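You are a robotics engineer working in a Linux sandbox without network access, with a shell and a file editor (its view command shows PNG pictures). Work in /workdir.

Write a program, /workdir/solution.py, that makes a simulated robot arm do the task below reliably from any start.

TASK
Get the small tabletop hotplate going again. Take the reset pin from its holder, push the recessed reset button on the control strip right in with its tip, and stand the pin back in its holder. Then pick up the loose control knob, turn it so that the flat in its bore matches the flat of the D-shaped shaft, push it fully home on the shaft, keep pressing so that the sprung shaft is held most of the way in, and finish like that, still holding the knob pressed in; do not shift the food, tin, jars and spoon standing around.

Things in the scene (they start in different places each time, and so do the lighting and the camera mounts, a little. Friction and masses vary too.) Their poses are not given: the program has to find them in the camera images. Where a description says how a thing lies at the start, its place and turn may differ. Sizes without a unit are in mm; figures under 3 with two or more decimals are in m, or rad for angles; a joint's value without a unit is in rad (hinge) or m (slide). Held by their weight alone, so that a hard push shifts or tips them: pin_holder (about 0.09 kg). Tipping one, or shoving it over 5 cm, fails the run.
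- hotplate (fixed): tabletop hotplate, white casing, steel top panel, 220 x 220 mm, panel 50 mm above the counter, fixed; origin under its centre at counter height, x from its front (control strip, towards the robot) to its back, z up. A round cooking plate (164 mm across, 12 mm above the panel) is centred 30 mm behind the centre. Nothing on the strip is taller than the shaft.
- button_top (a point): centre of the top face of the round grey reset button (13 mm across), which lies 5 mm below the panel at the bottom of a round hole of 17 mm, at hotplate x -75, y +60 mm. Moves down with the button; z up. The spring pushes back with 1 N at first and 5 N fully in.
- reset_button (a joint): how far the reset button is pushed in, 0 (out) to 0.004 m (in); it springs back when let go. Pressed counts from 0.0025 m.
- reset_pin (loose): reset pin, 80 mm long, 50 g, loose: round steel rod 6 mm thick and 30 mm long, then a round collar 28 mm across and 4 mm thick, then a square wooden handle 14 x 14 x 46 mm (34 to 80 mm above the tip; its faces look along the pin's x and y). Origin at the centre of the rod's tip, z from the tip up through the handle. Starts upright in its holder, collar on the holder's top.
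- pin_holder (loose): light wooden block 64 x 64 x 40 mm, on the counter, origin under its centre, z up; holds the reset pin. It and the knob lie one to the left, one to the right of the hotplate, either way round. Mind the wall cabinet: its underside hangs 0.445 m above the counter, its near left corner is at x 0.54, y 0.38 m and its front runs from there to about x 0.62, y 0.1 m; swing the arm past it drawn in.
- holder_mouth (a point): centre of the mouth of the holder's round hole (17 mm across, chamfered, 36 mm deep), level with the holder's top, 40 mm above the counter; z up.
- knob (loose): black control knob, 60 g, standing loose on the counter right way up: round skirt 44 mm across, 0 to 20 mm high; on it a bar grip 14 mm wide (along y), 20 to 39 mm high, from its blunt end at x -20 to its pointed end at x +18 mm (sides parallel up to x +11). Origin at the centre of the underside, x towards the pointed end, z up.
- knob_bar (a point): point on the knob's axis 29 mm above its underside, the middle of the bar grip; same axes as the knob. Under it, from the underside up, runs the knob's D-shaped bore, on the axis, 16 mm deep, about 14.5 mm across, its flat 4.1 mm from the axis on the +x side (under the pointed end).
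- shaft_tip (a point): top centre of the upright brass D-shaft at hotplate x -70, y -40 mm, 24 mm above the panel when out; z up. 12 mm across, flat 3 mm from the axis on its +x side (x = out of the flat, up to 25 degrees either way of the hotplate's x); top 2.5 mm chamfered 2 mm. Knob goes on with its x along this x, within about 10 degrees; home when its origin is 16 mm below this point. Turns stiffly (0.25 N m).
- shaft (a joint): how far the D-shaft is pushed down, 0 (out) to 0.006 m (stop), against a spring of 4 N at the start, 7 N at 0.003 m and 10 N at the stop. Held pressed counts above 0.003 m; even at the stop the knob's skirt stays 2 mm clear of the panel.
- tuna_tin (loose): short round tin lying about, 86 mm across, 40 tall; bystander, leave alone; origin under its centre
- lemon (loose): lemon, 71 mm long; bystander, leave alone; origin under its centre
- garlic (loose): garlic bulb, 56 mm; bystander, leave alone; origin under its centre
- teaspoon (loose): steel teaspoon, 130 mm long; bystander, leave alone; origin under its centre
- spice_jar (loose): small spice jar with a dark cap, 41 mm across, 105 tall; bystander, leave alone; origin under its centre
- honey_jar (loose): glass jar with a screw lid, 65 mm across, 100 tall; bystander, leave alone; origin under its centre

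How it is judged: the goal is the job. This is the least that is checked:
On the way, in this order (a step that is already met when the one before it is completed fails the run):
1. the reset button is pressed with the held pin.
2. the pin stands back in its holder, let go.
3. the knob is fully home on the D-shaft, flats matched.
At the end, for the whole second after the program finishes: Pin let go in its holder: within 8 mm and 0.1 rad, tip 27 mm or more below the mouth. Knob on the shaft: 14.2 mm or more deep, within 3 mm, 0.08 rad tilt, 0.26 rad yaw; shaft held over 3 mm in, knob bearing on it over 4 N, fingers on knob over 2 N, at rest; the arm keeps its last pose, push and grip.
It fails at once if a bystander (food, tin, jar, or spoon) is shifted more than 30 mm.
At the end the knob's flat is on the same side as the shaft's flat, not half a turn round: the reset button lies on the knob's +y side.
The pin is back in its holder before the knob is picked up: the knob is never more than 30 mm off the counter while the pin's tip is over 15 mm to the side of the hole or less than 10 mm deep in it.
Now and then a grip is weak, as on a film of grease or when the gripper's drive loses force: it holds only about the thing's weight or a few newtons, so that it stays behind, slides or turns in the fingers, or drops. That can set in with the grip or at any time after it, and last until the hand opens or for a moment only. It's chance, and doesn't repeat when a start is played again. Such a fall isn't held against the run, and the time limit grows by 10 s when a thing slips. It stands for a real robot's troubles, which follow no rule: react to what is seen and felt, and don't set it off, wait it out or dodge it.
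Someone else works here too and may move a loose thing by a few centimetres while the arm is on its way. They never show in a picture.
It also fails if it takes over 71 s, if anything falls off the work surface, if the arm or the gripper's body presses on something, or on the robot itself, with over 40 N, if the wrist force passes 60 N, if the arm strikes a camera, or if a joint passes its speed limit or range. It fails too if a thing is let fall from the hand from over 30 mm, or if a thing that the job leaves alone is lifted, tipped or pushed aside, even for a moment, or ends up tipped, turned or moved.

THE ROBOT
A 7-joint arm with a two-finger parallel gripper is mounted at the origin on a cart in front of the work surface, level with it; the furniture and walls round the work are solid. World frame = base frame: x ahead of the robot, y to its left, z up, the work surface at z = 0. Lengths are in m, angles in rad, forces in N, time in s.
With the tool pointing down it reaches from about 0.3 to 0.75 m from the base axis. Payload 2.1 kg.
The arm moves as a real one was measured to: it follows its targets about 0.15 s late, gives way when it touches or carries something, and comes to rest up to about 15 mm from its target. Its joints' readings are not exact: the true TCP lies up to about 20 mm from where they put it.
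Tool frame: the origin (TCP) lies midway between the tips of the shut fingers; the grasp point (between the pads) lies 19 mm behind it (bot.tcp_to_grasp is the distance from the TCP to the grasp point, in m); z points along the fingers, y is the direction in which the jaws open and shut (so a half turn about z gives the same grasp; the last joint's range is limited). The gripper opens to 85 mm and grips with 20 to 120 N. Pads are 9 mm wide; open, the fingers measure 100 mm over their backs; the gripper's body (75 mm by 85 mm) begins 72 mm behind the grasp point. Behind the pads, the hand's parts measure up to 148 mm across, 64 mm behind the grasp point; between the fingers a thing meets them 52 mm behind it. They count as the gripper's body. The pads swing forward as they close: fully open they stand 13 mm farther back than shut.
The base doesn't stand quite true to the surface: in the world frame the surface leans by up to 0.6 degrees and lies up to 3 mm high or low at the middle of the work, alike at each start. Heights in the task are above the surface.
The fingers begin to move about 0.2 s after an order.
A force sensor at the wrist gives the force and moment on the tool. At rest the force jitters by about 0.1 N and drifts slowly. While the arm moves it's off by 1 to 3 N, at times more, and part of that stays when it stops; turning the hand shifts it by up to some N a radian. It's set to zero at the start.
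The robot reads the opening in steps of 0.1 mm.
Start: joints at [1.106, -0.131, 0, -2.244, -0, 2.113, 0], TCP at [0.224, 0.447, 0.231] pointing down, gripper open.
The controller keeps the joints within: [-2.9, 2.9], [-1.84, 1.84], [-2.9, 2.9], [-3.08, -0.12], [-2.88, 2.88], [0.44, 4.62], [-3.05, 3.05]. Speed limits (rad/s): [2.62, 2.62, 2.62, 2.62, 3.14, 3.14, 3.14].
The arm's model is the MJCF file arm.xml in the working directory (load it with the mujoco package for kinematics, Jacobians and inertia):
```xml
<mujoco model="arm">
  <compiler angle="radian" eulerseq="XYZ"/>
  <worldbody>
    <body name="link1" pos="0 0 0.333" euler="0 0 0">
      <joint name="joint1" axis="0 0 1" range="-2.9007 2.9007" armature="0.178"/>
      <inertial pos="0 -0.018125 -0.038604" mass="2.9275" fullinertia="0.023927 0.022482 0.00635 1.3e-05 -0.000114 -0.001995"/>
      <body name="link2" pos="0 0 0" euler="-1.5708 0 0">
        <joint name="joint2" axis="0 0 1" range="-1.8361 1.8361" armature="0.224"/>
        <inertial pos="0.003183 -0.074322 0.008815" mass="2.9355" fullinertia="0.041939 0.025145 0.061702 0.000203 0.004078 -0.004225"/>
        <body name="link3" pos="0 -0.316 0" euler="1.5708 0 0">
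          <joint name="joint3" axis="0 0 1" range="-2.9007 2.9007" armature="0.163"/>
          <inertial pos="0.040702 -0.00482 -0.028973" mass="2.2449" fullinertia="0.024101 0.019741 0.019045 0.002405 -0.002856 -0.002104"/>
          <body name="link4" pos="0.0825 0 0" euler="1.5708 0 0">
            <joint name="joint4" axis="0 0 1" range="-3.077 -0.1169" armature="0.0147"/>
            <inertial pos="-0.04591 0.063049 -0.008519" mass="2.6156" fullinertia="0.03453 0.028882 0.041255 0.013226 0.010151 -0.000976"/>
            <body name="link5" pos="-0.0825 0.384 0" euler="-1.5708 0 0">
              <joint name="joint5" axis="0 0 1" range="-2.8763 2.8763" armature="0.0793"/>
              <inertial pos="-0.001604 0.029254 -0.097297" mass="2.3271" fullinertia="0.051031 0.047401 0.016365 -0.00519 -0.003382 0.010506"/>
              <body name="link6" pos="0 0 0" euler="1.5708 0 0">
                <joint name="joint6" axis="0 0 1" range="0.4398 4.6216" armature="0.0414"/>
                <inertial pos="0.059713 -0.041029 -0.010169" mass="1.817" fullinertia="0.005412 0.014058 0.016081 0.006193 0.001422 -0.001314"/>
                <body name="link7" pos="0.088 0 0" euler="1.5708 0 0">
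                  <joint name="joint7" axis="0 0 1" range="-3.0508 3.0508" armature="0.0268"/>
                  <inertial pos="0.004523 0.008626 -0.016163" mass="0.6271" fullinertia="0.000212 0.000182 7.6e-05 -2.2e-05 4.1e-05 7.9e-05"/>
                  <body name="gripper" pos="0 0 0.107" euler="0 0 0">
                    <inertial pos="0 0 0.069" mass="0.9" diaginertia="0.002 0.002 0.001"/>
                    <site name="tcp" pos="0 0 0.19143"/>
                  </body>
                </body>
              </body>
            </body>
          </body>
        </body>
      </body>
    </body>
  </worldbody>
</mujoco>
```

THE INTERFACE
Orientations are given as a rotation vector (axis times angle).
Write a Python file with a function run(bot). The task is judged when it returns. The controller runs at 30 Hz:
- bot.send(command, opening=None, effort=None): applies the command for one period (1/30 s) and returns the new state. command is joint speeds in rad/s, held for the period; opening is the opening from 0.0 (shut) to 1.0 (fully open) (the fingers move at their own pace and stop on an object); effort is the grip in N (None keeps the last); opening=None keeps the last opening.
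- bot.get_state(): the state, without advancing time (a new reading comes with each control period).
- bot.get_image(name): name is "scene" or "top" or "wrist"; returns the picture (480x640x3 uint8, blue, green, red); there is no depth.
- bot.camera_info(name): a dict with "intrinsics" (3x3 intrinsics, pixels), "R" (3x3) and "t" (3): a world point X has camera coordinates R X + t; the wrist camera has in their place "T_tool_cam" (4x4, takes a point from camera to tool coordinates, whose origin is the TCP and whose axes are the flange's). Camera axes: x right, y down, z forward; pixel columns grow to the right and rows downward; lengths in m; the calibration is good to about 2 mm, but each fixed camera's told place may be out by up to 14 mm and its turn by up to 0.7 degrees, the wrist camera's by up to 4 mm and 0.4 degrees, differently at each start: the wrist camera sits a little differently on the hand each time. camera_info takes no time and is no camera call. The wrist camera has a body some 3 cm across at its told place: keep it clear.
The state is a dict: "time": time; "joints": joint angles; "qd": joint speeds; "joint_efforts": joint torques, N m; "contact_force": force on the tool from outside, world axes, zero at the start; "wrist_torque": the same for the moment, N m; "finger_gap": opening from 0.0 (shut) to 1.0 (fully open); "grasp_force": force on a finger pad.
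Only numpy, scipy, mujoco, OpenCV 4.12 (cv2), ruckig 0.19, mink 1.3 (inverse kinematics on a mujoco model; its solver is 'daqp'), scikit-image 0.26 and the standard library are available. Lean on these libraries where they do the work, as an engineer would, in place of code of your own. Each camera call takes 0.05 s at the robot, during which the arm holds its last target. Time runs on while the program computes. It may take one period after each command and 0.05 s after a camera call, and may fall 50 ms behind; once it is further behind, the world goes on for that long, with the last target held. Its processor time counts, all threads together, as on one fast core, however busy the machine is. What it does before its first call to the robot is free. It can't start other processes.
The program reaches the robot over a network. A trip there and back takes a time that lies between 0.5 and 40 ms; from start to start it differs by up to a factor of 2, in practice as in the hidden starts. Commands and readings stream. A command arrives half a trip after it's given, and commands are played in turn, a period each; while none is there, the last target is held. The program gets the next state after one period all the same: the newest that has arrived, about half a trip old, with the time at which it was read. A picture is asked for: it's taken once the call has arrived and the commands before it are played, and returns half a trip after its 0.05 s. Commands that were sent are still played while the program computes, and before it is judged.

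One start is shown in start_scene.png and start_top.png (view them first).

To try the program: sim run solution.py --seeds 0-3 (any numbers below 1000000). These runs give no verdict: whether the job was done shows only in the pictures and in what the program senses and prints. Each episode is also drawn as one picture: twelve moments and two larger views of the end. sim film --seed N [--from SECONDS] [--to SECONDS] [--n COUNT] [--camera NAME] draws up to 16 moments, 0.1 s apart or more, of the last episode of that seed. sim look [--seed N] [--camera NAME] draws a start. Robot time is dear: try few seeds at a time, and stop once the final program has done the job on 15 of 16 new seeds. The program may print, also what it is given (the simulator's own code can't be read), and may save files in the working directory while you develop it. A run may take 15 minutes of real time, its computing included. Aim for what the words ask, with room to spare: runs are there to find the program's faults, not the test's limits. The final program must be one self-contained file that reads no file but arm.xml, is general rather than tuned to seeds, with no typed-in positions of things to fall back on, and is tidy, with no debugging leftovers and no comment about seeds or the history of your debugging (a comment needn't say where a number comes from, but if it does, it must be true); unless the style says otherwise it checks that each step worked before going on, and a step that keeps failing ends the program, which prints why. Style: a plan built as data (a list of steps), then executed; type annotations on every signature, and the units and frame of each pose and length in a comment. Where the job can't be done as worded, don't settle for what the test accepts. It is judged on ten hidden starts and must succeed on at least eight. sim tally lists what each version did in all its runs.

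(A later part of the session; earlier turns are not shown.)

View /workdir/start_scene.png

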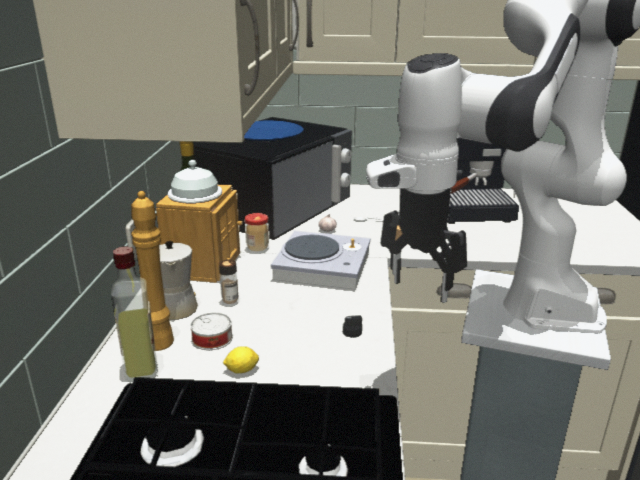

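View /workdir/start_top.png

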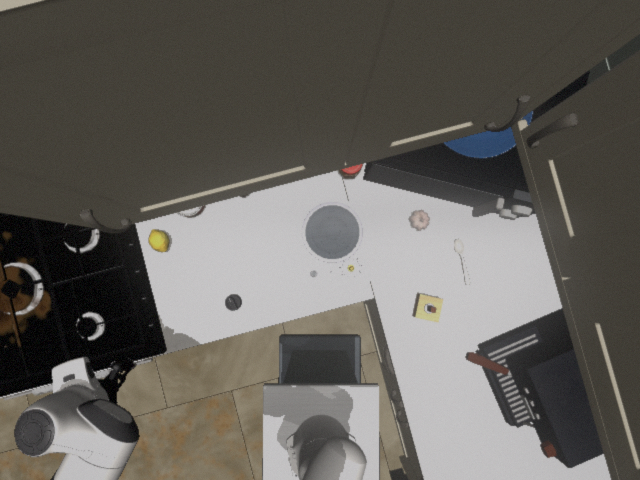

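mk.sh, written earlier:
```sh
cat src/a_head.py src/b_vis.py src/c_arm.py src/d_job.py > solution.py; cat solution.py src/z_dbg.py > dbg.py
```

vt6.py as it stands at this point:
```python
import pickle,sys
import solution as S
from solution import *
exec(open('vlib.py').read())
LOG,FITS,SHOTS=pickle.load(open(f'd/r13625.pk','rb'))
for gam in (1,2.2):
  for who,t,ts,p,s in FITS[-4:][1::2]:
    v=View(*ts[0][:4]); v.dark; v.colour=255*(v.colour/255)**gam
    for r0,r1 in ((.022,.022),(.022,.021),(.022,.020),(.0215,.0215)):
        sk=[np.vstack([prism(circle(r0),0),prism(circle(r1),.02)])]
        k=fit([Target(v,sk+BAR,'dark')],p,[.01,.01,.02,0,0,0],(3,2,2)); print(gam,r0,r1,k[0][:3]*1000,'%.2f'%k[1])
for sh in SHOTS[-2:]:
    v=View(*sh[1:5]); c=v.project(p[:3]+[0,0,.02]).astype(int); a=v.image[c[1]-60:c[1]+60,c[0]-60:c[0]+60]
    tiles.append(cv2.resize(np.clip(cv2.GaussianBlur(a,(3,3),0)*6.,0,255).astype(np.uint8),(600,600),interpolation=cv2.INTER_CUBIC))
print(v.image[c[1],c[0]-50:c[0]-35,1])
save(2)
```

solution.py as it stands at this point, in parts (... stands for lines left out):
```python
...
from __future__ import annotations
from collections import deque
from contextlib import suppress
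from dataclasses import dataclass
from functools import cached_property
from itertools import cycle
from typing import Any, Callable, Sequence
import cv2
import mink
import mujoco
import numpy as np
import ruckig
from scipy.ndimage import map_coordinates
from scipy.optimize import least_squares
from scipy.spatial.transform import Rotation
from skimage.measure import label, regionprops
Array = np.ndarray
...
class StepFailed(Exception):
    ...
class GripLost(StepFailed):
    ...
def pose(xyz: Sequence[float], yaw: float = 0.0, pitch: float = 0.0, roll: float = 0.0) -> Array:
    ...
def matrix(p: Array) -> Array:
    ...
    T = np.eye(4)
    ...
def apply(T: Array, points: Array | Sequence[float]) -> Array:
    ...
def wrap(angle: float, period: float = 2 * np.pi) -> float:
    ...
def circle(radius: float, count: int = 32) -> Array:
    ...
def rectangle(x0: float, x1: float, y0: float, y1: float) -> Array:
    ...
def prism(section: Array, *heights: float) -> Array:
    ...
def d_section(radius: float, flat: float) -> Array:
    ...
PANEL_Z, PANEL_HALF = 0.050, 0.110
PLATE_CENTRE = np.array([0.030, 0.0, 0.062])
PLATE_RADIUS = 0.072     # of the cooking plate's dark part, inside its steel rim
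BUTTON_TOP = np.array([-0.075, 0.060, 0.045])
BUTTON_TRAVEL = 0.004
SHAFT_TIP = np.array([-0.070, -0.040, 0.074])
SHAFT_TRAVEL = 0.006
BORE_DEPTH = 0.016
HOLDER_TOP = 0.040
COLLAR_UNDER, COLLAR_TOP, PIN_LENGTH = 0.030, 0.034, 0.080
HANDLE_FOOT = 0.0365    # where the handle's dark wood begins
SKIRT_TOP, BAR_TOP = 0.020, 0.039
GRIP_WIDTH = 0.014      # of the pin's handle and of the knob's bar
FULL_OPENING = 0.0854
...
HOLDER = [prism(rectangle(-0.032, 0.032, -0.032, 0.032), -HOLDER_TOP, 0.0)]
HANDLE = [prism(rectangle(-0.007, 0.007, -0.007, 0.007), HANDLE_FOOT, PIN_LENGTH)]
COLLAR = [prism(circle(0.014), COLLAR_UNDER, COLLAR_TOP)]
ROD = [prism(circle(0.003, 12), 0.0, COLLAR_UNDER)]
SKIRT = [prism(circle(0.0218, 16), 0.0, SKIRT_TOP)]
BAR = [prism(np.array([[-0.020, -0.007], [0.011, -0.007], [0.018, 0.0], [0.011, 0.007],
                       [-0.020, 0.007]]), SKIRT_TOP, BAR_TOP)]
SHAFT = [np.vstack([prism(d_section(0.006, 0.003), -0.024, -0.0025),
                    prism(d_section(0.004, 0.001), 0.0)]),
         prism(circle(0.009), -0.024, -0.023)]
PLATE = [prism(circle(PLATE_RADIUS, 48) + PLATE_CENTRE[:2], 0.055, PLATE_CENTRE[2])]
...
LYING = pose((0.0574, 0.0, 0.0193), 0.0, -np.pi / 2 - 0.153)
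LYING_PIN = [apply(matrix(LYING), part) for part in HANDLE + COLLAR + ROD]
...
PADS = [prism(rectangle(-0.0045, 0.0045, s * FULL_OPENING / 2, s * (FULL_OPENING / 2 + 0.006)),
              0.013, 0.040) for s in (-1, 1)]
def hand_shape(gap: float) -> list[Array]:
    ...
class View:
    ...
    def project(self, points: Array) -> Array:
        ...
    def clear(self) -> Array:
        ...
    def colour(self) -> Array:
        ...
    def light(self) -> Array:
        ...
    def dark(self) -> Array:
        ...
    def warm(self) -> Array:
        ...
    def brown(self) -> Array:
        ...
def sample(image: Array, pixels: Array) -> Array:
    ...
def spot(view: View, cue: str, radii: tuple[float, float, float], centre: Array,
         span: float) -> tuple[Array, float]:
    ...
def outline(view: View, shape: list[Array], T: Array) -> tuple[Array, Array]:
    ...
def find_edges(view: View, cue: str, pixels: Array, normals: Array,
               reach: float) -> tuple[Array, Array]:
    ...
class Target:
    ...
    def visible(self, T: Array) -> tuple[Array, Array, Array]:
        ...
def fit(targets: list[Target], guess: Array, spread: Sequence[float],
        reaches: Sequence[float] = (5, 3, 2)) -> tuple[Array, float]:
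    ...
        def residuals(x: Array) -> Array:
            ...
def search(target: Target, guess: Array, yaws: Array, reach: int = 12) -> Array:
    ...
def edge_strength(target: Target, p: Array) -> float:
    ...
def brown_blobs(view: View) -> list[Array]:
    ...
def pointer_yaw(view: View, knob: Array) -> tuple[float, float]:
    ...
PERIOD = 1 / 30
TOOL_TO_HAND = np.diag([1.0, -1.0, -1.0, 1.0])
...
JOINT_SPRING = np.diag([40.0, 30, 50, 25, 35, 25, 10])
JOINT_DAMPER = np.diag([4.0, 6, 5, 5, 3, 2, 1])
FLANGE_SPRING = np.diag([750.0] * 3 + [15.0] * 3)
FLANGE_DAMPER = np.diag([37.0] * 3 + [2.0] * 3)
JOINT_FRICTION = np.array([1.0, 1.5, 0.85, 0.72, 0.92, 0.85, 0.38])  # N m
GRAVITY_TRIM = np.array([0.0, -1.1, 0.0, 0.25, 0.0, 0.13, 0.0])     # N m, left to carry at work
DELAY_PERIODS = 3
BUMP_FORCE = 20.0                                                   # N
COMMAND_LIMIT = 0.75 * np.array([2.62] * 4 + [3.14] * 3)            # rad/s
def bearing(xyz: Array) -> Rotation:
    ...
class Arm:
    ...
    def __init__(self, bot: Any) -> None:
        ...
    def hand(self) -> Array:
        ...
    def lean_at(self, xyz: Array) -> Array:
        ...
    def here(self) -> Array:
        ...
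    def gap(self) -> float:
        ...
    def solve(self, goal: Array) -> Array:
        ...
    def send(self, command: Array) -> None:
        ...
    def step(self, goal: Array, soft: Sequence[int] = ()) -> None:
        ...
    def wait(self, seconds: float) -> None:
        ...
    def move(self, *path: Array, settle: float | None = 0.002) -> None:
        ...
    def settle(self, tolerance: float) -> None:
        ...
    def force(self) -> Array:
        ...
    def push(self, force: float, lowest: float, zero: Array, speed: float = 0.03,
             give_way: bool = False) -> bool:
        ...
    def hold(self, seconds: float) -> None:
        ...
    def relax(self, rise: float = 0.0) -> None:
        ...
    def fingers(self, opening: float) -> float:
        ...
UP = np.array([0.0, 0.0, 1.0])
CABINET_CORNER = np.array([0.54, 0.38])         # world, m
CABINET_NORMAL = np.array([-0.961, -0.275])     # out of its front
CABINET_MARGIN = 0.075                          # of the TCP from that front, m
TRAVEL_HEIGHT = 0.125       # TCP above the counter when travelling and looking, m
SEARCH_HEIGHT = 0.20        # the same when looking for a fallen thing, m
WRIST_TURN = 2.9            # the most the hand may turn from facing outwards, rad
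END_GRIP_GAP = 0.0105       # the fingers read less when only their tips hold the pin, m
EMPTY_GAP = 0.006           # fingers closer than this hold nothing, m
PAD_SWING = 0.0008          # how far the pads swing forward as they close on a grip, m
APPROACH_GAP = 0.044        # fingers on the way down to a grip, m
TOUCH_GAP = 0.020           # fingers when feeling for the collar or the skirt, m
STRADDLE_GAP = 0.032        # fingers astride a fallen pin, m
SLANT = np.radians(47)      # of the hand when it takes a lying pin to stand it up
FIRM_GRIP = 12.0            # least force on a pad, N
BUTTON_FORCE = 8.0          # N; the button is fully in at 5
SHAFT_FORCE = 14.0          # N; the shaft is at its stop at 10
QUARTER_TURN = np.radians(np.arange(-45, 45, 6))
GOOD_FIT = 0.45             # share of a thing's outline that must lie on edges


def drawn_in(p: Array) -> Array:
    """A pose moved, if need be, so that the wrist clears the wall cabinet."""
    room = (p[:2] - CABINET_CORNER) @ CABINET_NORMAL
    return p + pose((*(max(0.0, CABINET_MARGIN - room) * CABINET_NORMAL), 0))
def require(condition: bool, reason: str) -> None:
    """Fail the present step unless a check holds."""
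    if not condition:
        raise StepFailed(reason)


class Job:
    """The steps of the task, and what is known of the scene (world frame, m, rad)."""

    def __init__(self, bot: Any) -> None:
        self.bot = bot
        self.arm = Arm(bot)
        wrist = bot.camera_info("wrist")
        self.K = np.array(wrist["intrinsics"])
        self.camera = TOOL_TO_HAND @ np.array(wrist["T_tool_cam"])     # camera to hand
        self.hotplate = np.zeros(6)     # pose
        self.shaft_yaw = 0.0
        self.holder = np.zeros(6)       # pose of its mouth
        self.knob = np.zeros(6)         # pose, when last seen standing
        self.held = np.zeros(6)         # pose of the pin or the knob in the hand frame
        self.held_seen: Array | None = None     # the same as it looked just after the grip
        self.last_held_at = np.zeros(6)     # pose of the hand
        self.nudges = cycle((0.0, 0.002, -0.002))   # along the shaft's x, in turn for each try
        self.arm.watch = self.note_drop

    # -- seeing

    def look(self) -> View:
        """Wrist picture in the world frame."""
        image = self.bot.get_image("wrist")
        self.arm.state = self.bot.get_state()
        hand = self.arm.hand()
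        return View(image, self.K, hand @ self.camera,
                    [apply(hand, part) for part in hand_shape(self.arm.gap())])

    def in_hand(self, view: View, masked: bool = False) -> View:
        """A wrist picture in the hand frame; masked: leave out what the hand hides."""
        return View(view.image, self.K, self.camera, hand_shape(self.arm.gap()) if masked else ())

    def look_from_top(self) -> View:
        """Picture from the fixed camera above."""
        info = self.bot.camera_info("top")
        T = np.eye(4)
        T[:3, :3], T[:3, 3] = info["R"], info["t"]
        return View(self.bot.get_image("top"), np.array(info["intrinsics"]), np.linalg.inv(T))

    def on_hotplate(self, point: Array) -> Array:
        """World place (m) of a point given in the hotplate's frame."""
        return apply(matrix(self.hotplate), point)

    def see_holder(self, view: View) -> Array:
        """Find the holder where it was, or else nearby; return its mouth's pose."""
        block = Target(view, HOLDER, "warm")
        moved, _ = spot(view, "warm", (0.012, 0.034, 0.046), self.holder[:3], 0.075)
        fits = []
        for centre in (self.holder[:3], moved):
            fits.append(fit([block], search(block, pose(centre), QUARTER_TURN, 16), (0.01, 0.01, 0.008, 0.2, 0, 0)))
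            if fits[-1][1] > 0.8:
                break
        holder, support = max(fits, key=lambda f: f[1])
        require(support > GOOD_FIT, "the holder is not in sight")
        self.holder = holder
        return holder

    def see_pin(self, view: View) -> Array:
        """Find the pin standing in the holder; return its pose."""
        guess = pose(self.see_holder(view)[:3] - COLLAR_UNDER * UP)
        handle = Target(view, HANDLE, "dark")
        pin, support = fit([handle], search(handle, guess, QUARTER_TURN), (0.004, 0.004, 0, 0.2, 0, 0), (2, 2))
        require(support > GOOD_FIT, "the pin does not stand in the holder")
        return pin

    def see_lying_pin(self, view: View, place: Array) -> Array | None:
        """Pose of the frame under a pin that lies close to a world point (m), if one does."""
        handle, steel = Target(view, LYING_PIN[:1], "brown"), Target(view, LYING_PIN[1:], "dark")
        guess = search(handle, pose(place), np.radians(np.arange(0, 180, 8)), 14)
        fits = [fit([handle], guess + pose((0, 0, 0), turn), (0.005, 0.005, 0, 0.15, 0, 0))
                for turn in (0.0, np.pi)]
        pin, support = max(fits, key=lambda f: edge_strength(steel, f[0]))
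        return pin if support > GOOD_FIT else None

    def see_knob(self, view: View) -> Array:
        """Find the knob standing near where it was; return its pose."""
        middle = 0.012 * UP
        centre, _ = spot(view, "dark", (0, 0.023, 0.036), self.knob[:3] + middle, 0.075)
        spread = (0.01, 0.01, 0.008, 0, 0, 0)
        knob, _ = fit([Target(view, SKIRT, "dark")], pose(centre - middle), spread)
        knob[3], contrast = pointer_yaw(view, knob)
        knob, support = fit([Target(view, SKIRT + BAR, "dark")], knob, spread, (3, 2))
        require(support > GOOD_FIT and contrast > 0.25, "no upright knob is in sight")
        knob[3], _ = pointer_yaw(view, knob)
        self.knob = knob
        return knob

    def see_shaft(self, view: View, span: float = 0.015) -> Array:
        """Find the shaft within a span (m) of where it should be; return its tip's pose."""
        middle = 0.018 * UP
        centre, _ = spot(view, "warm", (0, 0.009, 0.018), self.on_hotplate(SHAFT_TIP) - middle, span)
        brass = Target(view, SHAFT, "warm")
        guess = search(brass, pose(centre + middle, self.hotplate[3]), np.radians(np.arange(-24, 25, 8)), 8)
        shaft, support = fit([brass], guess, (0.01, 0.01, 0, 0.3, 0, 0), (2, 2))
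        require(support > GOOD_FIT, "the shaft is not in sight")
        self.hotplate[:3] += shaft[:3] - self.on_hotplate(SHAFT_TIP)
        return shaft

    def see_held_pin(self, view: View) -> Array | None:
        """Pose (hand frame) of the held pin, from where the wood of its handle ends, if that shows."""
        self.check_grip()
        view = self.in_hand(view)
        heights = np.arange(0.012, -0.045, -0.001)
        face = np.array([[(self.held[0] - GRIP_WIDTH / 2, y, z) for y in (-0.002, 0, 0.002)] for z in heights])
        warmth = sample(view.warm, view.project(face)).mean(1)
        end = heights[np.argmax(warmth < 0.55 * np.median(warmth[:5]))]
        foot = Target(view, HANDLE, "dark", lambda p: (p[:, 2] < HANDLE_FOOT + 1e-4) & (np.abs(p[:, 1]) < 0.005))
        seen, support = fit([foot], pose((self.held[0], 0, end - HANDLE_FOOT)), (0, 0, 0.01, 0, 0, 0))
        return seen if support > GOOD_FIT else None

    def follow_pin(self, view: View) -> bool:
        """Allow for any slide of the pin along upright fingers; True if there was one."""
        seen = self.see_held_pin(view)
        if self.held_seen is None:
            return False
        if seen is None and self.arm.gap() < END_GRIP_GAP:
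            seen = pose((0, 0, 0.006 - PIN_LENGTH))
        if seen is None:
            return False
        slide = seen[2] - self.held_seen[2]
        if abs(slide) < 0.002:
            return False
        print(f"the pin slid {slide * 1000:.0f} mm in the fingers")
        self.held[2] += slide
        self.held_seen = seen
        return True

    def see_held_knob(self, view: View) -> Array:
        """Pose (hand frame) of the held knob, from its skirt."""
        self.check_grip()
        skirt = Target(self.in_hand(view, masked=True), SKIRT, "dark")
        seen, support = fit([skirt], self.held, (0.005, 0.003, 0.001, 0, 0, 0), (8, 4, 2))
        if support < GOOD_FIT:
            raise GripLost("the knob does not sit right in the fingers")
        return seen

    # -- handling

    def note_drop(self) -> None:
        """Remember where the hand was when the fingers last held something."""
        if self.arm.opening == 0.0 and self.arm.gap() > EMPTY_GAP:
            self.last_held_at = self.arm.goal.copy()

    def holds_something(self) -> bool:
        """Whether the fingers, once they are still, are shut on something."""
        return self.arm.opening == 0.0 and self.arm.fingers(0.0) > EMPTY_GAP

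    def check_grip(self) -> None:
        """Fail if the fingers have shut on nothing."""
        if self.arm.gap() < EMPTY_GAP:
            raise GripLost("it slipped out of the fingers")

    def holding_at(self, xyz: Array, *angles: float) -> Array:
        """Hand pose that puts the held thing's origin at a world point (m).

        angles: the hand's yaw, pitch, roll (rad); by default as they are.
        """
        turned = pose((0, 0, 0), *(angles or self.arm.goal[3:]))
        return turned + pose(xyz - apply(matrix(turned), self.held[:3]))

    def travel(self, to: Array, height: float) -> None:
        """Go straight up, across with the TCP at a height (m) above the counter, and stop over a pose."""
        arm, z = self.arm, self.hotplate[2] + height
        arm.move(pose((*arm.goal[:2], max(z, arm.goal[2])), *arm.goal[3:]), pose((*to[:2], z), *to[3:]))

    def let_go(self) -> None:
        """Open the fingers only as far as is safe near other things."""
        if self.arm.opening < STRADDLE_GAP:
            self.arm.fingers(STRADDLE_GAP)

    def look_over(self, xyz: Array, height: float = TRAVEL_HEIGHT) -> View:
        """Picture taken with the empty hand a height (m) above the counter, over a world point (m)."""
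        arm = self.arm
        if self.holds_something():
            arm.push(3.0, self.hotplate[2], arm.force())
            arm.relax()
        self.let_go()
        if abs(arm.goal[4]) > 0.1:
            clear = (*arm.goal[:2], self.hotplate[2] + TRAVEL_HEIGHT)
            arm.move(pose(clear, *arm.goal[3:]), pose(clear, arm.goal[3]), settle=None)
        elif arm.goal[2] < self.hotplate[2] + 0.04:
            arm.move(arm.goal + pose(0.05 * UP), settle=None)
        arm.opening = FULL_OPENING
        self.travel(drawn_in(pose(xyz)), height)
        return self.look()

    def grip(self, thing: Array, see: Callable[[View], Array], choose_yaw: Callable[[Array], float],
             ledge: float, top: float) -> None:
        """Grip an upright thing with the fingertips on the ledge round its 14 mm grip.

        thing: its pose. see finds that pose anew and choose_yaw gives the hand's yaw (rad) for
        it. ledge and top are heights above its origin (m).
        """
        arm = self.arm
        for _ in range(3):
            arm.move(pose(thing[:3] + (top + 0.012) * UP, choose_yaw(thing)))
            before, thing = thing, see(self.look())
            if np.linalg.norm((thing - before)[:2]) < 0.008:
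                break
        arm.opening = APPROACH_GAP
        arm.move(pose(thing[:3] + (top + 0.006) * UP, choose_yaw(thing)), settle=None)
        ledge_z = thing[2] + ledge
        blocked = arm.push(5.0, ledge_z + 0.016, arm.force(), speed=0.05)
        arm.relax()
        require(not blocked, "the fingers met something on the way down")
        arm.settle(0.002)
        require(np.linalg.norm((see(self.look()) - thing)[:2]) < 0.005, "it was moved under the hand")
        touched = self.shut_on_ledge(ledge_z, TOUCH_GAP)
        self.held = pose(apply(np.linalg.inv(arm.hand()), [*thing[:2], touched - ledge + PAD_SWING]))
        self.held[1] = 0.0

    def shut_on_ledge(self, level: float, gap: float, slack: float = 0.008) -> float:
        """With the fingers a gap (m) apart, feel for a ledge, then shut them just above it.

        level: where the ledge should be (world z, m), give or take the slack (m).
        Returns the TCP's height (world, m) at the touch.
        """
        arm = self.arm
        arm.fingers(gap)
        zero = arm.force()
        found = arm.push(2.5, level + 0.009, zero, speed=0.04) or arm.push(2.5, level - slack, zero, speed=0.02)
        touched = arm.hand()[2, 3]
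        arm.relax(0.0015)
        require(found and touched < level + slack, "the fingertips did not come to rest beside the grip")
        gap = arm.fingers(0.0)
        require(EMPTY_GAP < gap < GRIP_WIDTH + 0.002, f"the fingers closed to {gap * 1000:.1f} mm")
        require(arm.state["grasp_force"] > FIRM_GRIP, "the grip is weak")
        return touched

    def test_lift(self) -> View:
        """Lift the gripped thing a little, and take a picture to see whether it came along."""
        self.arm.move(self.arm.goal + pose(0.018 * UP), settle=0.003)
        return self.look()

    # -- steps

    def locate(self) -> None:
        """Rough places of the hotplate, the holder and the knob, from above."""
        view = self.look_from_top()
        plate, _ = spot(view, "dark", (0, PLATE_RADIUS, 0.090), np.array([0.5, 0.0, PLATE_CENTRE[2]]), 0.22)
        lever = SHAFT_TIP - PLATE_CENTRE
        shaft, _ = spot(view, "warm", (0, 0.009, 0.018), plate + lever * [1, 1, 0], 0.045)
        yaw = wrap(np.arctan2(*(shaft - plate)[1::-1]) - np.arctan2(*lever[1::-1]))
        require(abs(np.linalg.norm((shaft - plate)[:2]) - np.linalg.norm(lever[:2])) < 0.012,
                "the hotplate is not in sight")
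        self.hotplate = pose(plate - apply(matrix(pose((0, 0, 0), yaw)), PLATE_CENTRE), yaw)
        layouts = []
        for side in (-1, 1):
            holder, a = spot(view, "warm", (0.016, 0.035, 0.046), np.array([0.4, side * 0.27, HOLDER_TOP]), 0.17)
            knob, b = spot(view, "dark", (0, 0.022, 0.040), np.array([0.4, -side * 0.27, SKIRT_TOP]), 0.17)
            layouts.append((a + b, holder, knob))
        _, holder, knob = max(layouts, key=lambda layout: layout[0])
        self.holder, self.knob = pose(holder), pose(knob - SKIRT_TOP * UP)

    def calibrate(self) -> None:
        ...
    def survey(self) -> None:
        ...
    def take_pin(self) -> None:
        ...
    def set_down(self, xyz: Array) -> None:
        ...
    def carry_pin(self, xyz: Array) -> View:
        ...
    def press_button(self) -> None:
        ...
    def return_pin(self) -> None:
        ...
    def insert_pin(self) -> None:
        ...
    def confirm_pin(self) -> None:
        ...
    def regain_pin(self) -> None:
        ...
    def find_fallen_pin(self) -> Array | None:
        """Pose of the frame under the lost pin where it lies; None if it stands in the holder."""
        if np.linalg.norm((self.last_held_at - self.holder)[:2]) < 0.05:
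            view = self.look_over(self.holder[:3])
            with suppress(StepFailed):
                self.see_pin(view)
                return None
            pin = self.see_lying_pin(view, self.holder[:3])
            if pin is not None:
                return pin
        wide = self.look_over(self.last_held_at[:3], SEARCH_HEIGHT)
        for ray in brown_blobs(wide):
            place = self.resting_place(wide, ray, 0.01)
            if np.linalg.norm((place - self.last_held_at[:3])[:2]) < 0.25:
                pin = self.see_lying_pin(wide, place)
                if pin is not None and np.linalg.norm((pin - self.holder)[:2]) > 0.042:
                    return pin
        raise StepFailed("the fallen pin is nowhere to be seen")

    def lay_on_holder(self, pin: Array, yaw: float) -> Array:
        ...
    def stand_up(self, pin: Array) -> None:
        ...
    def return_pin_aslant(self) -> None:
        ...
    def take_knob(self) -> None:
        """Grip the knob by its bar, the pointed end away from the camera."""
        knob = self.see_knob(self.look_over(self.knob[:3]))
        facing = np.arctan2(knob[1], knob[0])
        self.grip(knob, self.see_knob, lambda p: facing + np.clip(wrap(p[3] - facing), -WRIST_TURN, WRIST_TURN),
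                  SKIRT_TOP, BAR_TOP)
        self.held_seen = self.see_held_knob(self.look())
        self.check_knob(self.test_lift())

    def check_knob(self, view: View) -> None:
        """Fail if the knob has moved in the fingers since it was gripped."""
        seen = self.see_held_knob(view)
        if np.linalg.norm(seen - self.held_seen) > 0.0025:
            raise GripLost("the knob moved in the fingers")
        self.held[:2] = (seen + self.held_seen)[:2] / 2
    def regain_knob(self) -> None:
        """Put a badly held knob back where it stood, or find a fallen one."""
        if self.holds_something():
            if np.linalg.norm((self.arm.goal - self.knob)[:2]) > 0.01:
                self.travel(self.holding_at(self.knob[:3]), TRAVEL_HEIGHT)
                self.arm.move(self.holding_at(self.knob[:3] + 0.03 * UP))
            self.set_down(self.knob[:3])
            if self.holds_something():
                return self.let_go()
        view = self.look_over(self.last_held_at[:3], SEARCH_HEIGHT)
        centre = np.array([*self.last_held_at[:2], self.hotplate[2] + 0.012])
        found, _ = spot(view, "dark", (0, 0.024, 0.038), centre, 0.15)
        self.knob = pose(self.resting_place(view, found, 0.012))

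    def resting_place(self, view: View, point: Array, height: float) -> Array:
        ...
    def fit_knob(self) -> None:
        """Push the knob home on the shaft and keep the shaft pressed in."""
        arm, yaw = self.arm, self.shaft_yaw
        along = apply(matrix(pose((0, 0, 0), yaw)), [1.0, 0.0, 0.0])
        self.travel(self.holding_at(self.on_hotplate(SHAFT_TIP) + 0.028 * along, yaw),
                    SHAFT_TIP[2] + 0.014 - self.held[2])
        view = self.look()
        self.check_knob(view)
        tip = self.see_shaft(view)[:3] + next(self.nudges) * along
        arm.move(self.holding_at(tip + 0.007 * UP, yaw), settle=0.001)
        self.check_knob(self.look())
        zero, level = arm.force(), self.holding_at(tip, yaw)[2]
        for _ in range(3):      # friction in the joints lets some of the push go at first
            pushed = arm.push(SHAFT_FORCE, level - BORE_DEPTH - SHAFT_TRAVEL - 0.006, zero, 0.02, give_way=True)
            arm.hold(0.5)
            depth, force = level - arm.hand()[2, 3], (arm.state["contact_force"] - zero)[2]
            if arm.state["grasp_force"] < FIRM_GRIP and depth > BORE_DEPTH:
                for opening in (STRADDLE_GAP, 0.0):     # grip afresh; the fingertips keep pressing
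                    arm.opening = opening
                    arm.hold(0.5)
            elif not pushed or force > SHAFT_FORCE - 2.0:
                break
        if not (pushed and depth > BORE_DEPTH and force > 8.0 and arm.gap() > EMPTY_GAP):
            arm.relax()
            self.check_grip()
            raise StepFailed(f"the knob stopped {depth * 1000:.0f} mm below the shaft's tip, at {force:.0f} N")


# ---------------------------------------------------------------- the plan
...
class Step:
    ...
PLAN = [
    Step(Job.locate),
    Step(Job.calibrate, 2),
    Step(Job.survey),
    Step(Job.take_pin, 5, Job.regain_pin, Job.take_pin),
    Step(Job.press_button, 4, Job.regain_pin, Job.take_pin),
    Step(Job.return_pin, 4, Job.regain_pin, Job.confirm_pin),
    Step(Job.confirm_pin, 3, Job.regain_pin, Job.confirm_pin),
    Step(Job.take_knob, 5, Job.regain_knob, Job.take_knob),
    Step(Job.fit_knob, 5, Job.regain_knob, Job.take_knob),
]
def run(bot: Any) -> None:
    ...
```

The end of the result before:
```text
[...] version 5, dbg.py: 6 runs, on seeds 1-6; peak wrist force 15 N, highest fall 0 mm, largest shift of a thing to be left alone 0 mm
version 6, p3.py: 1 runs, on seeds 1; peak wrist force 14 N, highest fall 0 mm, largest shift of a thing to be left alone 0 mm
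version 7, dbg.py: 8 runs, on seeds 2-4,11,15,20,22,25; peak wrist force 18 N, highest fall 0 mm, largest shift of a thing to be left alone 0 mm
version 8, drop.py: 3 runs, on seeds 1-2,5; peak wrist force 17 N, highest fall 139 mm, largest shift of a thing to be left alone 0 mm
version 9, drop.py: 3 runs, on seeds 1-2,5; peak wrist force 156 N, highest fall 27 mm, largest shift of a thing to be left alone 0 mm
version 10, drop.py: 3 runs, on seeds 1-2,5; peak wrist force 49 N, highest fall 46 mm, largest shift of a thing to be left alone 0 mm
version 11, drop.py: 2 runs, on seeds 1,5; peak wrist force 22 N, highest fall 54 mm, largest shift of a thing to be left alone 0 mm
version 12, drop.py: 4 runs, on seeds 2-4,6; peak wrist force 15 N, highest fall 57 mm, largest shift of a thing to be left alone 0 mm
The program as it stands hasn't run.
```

```bash
cd /workdir && sed -n 292,312p src/d_job.py; cat ed.py lg.py; cat p3.py | tail -40
```

```text
    def calibrate(self) -> None:
        """Find the wrist camera's true place on the hand from the open pads, against a light background."""
        for place in (self.on_hotplate(SHAFT_TIP) - [0.01, 0, 0], self.knob[:3], self.holder[:3]):
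            pads = Target(self.in_hand(self.look_over(place, 0.135)), PADS, "dark", lambda p: (
                (np.abs(p[:, 1]) < FULL_OPENING / 2 + np.where(p[:, 2] < 0.0131, 0.004, 1e-4)) & (p[:, 2] < 0.035)))
            offset, support = fit([pads], search(pads, np.zeros(6), np.zeros(1), 14),
                                  (0.004, 0.004, 0.004, 0, 0, 0), (6, 4, 3, 2))
            if support > 0.75:
                self.camera = np.linalg.inv(matrix(offset)) @ self.camera
                return
        raise StepFailed("the pads do not show clearly in the wrist camera")

    def survey(self) -> None:
        """Measure the hotplate, the lean of the hand, and the direction of the shaft's flat."""
        arm, rough = self.arm, self.hotplate.copy()
        shaft = self.see_shaft(self.look_over(self.on_hotplate(SHAFT_TIP) - [0.01, 0, 0], 0.135), span=0.07)
        arm.move(drawn_in(pose(shaft[:3] + [0.03, 0.035, 0.07])))
        view = self.look()
        self.see_shaft(view)
        bush = Target(view, [part + SHAFT_TIP for part in SHAFT], "warm", lambda p: p[:, 2] < 0.06)
        plate = Target(view, PLATE, "dark")
def sub(f,*ps):
    s=open(f).read()
    for a,b in ps:
        assert a in s,a
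        s=s.replace(a,b)
    open(f,'w').write(s)
import pickle,sys,numpy as np
np.set_printoptions(precision=1,suppress=True,linewidth=200)
LOG,FITS,SHOTS=pickle.load(open(f'd/r{sys.argv[1]}.pk','rb'))
a,b,k=float(sys.argv[2]),float(sys.argv[3]),int(sys.argv[4])
for g,H,s,o in [l for l in LOG if a<=l[2]['time']<=b][::k]: print('%.2f'%s['time'],H[:3,3]*1000,(g[:3]-H[:3,3])*1000,'F',s['contact_force'],'gap %.1f gf %.0f'%(s['finger_gap']*85.4,s['grasp_force']))
        self.grip(self.see_knob, lambda knob: knob[3], SKIRT_TOP, BAR_TOP)
        self.held_seen, _ = self.see_held_knob(self.look())

    def fit_knob(self) -> None:
        """Push the knob home on the shaft and keep the shaft pressed in."""
        arm, yaw = self.arm, self.shaft_yaw
        beyond = apply(matrix(pose((0, 0, 0), yaw)), [0.026, 0, 0.012])
        over = self.holding_at(self.on_hotplate(SHAFT_TIP) + beyond, yaw)
        arm.move(self.rise(over[2] - self.hotplate[2] + 0.005), over)
        view = self.look()
        seen, support = self.see_held_knob(view)
        require(support > GOOD_FIT and np.linalg.norm(seen - self.held_seen) < 0.002, "the knob slipped")
        self.held[:2] = seen[:2]
        tip = self.see_shaft(view)[:3]
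        arm.move(self.holding_at(tip + 0.007 * UP, yaw), settle=0.001)
        home = self.holding_at(tip - (BORE_DEPTH + SHAFT_TRAVEL) * UP, yaw)[2]
        zero = arm.force()
        pushed = arm.push(SHAFT_FORCE, home - 0.008, zero, speed=0.02, give_way=True)
        arm.hold(0.5)
        short = arm.hand()[2, 3] - home
        print(f"knob {pushed} {short * 1000:.1f} mm", arm.state["contact_force"] - zero)
        require(pushed and short < 0.005, "the knob did not go home")


def run(bot: Any) -> None:
    job = Job(bot)
    for s in (job.locate, job.survey, job.take_pin, job.press_button, job.return_pin, job.take_knob, job.fit_knob):
        s()
        print(s.__name__, round(job.arm.state["time"], 1))

def run(bot):
    np.set_printoptions(precision=1,suppress=True,linewidth=200)
    j=Job(bot); j.locate(); j.survey(); a=j.arm; tip=j.on_hotplate(SHAFT_TIP); print(tip*1000); a.fingers(0)
    for name,off,z,F in (('shaft',(0,0),.006,14),('dial',(-.019,0),-.012,4),('panel',(-.02,.045),-.012,4),('plate side',(.018,0),-.008,4)):
        p=tip+[*off,0]; a.move(pose(p+.008*UP)); a.move(pose(p+z*UP),settle=.001); zero=a.force(); L=[]
        a.watch=lambda: L.append(((a.hand()[2,3]-tip[2])*1000,a.state['contact_force'][2]-zero[2]))
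        a.push(F,tip[2]-.035,zero,speed=.012); a.hold(.2); a.watch=None
        L=np.array(L); print(name,L[-1]); 
        if F>5: print(L[L[:,1]>1].T)
        a.relax(); a.move(pose(p+.008*UP),settle=None)
```

```bash
cd /workdir && cat > e1.py <<'EOF'
from ed import sub
f='src/d_job.py'
sub(f,
("""            raise StepFailed(f"the knob stopped {depth * 1000:.0f} mm below the shaft's tip, at {force:.0f} N")
""","""            raise StepFailed(f"the knob stopped {depth * 1000:.0f} mm below the shaft's tip, at {force:.0f} N")
        print(f"the knob is {depth * 1000:.1f} mm below where the shaft's tip was, pressed with {force:.1f} N "
              f"and gripped with {arm.state['grasp_force']:.0f} N")
"""),
("""        for ray in brown_blobs(wide):
            place = self.resting_place(wide, ray, 0.01)""","""        for blob in brown_blobs(wide):
            place = self.resting_place(wide, blob, 0.01)"""),
("""GOOD_FIT = 0.45 ""","""# Squares of the counter that are searched from above: middle (world x, y) and half side, m.
AHEAD, AHEAD_SPAN = (0.5, 0.0), 0.22
BESIDE, BESIDE_SPAN = (0.4, 0.27), 0.17         # and its mirror image on the right
GOOD_FIT = 0.45 """),
("""np.array([0.5, 0.0, PLATE_CENTRE[2]]), 0.22)""","""np.array([*AHEAD, PLATE_CENTRE[2]]), AHEAD_SPAN)"""),
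("""            holder, a = spot(view, "warm", (0.016, 0.035, 0.046), np.array([0.4, side * 0.27, HOLDER_TOP]), 0.17)
            knob, b = spot(view, "dark", (0, 0.022, 0.040), np.array([0.4, -side * 0.27, SKIRT_TOP]), 0.17)
""","""            x, y = BESIDE[0], side * BESIDE[1]
            holder, a = spot(view, "warm", (0.016, 0.035, 0.046), np.array([x, y, HOLDER_TOP]), BESIDE_SPAN)
            knob, b = spot(view, "dark", (0, 0.022, 0.040), np.array([x, -y, SKIRT_TOP]), BESIDE_SPAN)
"""),
)
s=open(f).read()
import re
def cut(name):
    global s
    m=re.search(r'    def %s\(.*?\n\n(?=    def |    # -- )'%name+'',s,re.S)
    # extend over docstring blank lines
    start=m.start(); end=re.search(r'\n\n(?=    def |    # -- )',s[start:]).end()+start
    t=s[start:end]; s=s[:start]+s[end:]; return t
moved=cut('set_down')+cut('carry_pin')
seeing=cut('check_knob')+cut('resting_place')
s=s.replace("    # -- handling\n",seeing+"    # -- handling\n")
s=s.replace("    # -- steps\n",moved+"    # -- steps\n")
open(f,'w').write(s)
EOF
python e1.py; sh mk.sh; awk 'length>120' solution.py; python -c "import solution"; grep -n "    def \|# -- " src/d_job.py | cut -c1-60; sim run dbg.py --seeds 20
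```

```text
43:    def __init__(self, bot: Any) -> None:
59:    # -- seeing
61:    def look(self) -> View:
69:    def in_hand(self, view: View, masked: bool = False) -
73:    def look_from_top(self) -> View:
80:    def on_hotplate(self, point: Array) -> Array:
84:    def see_holder(self, view: View) -> Array:
98:    def see_pin(self, view: View) -> Array:
106:    def see_lying_pin(self, view: View, place: Array) ->
115:    def see_knob(self, view: View) -> Array:
128:    def see_shaft(self, view: View, span: float = 0.015)
139:    def see_held_pin(self, view: View) -> Array | None:
151:    def follow_pin(self, view: View) -> bool:
168:    def see_held_knob(self, view: View) -> Array:
177:    def check_knob(self, view: View) -> None:
184:    def resting_place(self, view: View, point: Array, he
196:    # -- handling
198:    def note_drop(self) -> None:
203:    def holds_something(self) -> bool:
207:    def check_grip(self) -> None:
212:    def holding_at(self, xyz: Array, *angles: float) -> 
220:    def travel(self, to: Array, height: float) -> None:
225:    def let_go(self) -> None:
230:    def look_over(self, xyz: Array, height: float = TRAV
246:    def grip(self, thing: Array, see: Callable[[View], A
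271:    def shut_on_ledge(self, level: float, gap: float, sl
289:    def test_lift(self) -> View:
294:    def set_down(self, xyz: Array) -> None:
302:    def carry_pin(self, xyz: Array) -> View:
310:    # -- steps
312:    def locate(self) -> None:
331:    def calibrate(self) -> None:
343:    def survey(self) -> None:
366:    def take_pin(self) -> None:
376:    def press_button(self) -> None:
396:    def return_pin(self) -> None:
409:    def insert_pin(self) -> None:
420:    def confirm_pin(self) -> None:
429:    def regain_pin(self) -> None:
441:    def find_fallen_pin(self) -> Array | None:
460:    def lay_on_holder(self, pin: Array, yaw: float) -> A
487:    def stand_up(self, pin: Array) -> None:
502:    def return_pin_aslant(self) -> None:
509:    def take_knob(self) -> None:
518:    def regain_knob(self) -> None:
532:    def fit_knob(self) -> None:
seed 20: ran (20.23 s, 0.28 s of it while the program computed)
  peaks (forces smoothed over 0.04 s; joint_speed as a share of its limit): {'wrist_N': 7.13, 'joint_speed': 0.42}; upsets: ['knob was moved 26 mm at 0.6 s']
  printed:
    0.0 s: locate done
    3.8 s: calibrate done
    7.6 s: survey done
    15.7 s: take_pin done
    18.1 s: press_button failed: the shaft is not in sight
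    18.4 s: press_button failed: the shaft is not in sight
    18.7 s: press_button failed: the shaft is not in sight
    18.9 s: press_button failed: the shaft is not in sight
    giving up: press_button keeps failing
    tag 55389 lean [24.5 12.6  0. ] hotplate [579.9  33.3   7.7 185.1] shaft 1 knob [411.4 305.    7.7] 0 holder [ 381.1 -250.4   48.2]
    support brate 0.53 held_pin 0.79 holder 0.92 pin 0.69 shaft 0.00 ey 0.86
seed 20 drawn, picture: /workdir/pics/film_37_20.png
1 run
```

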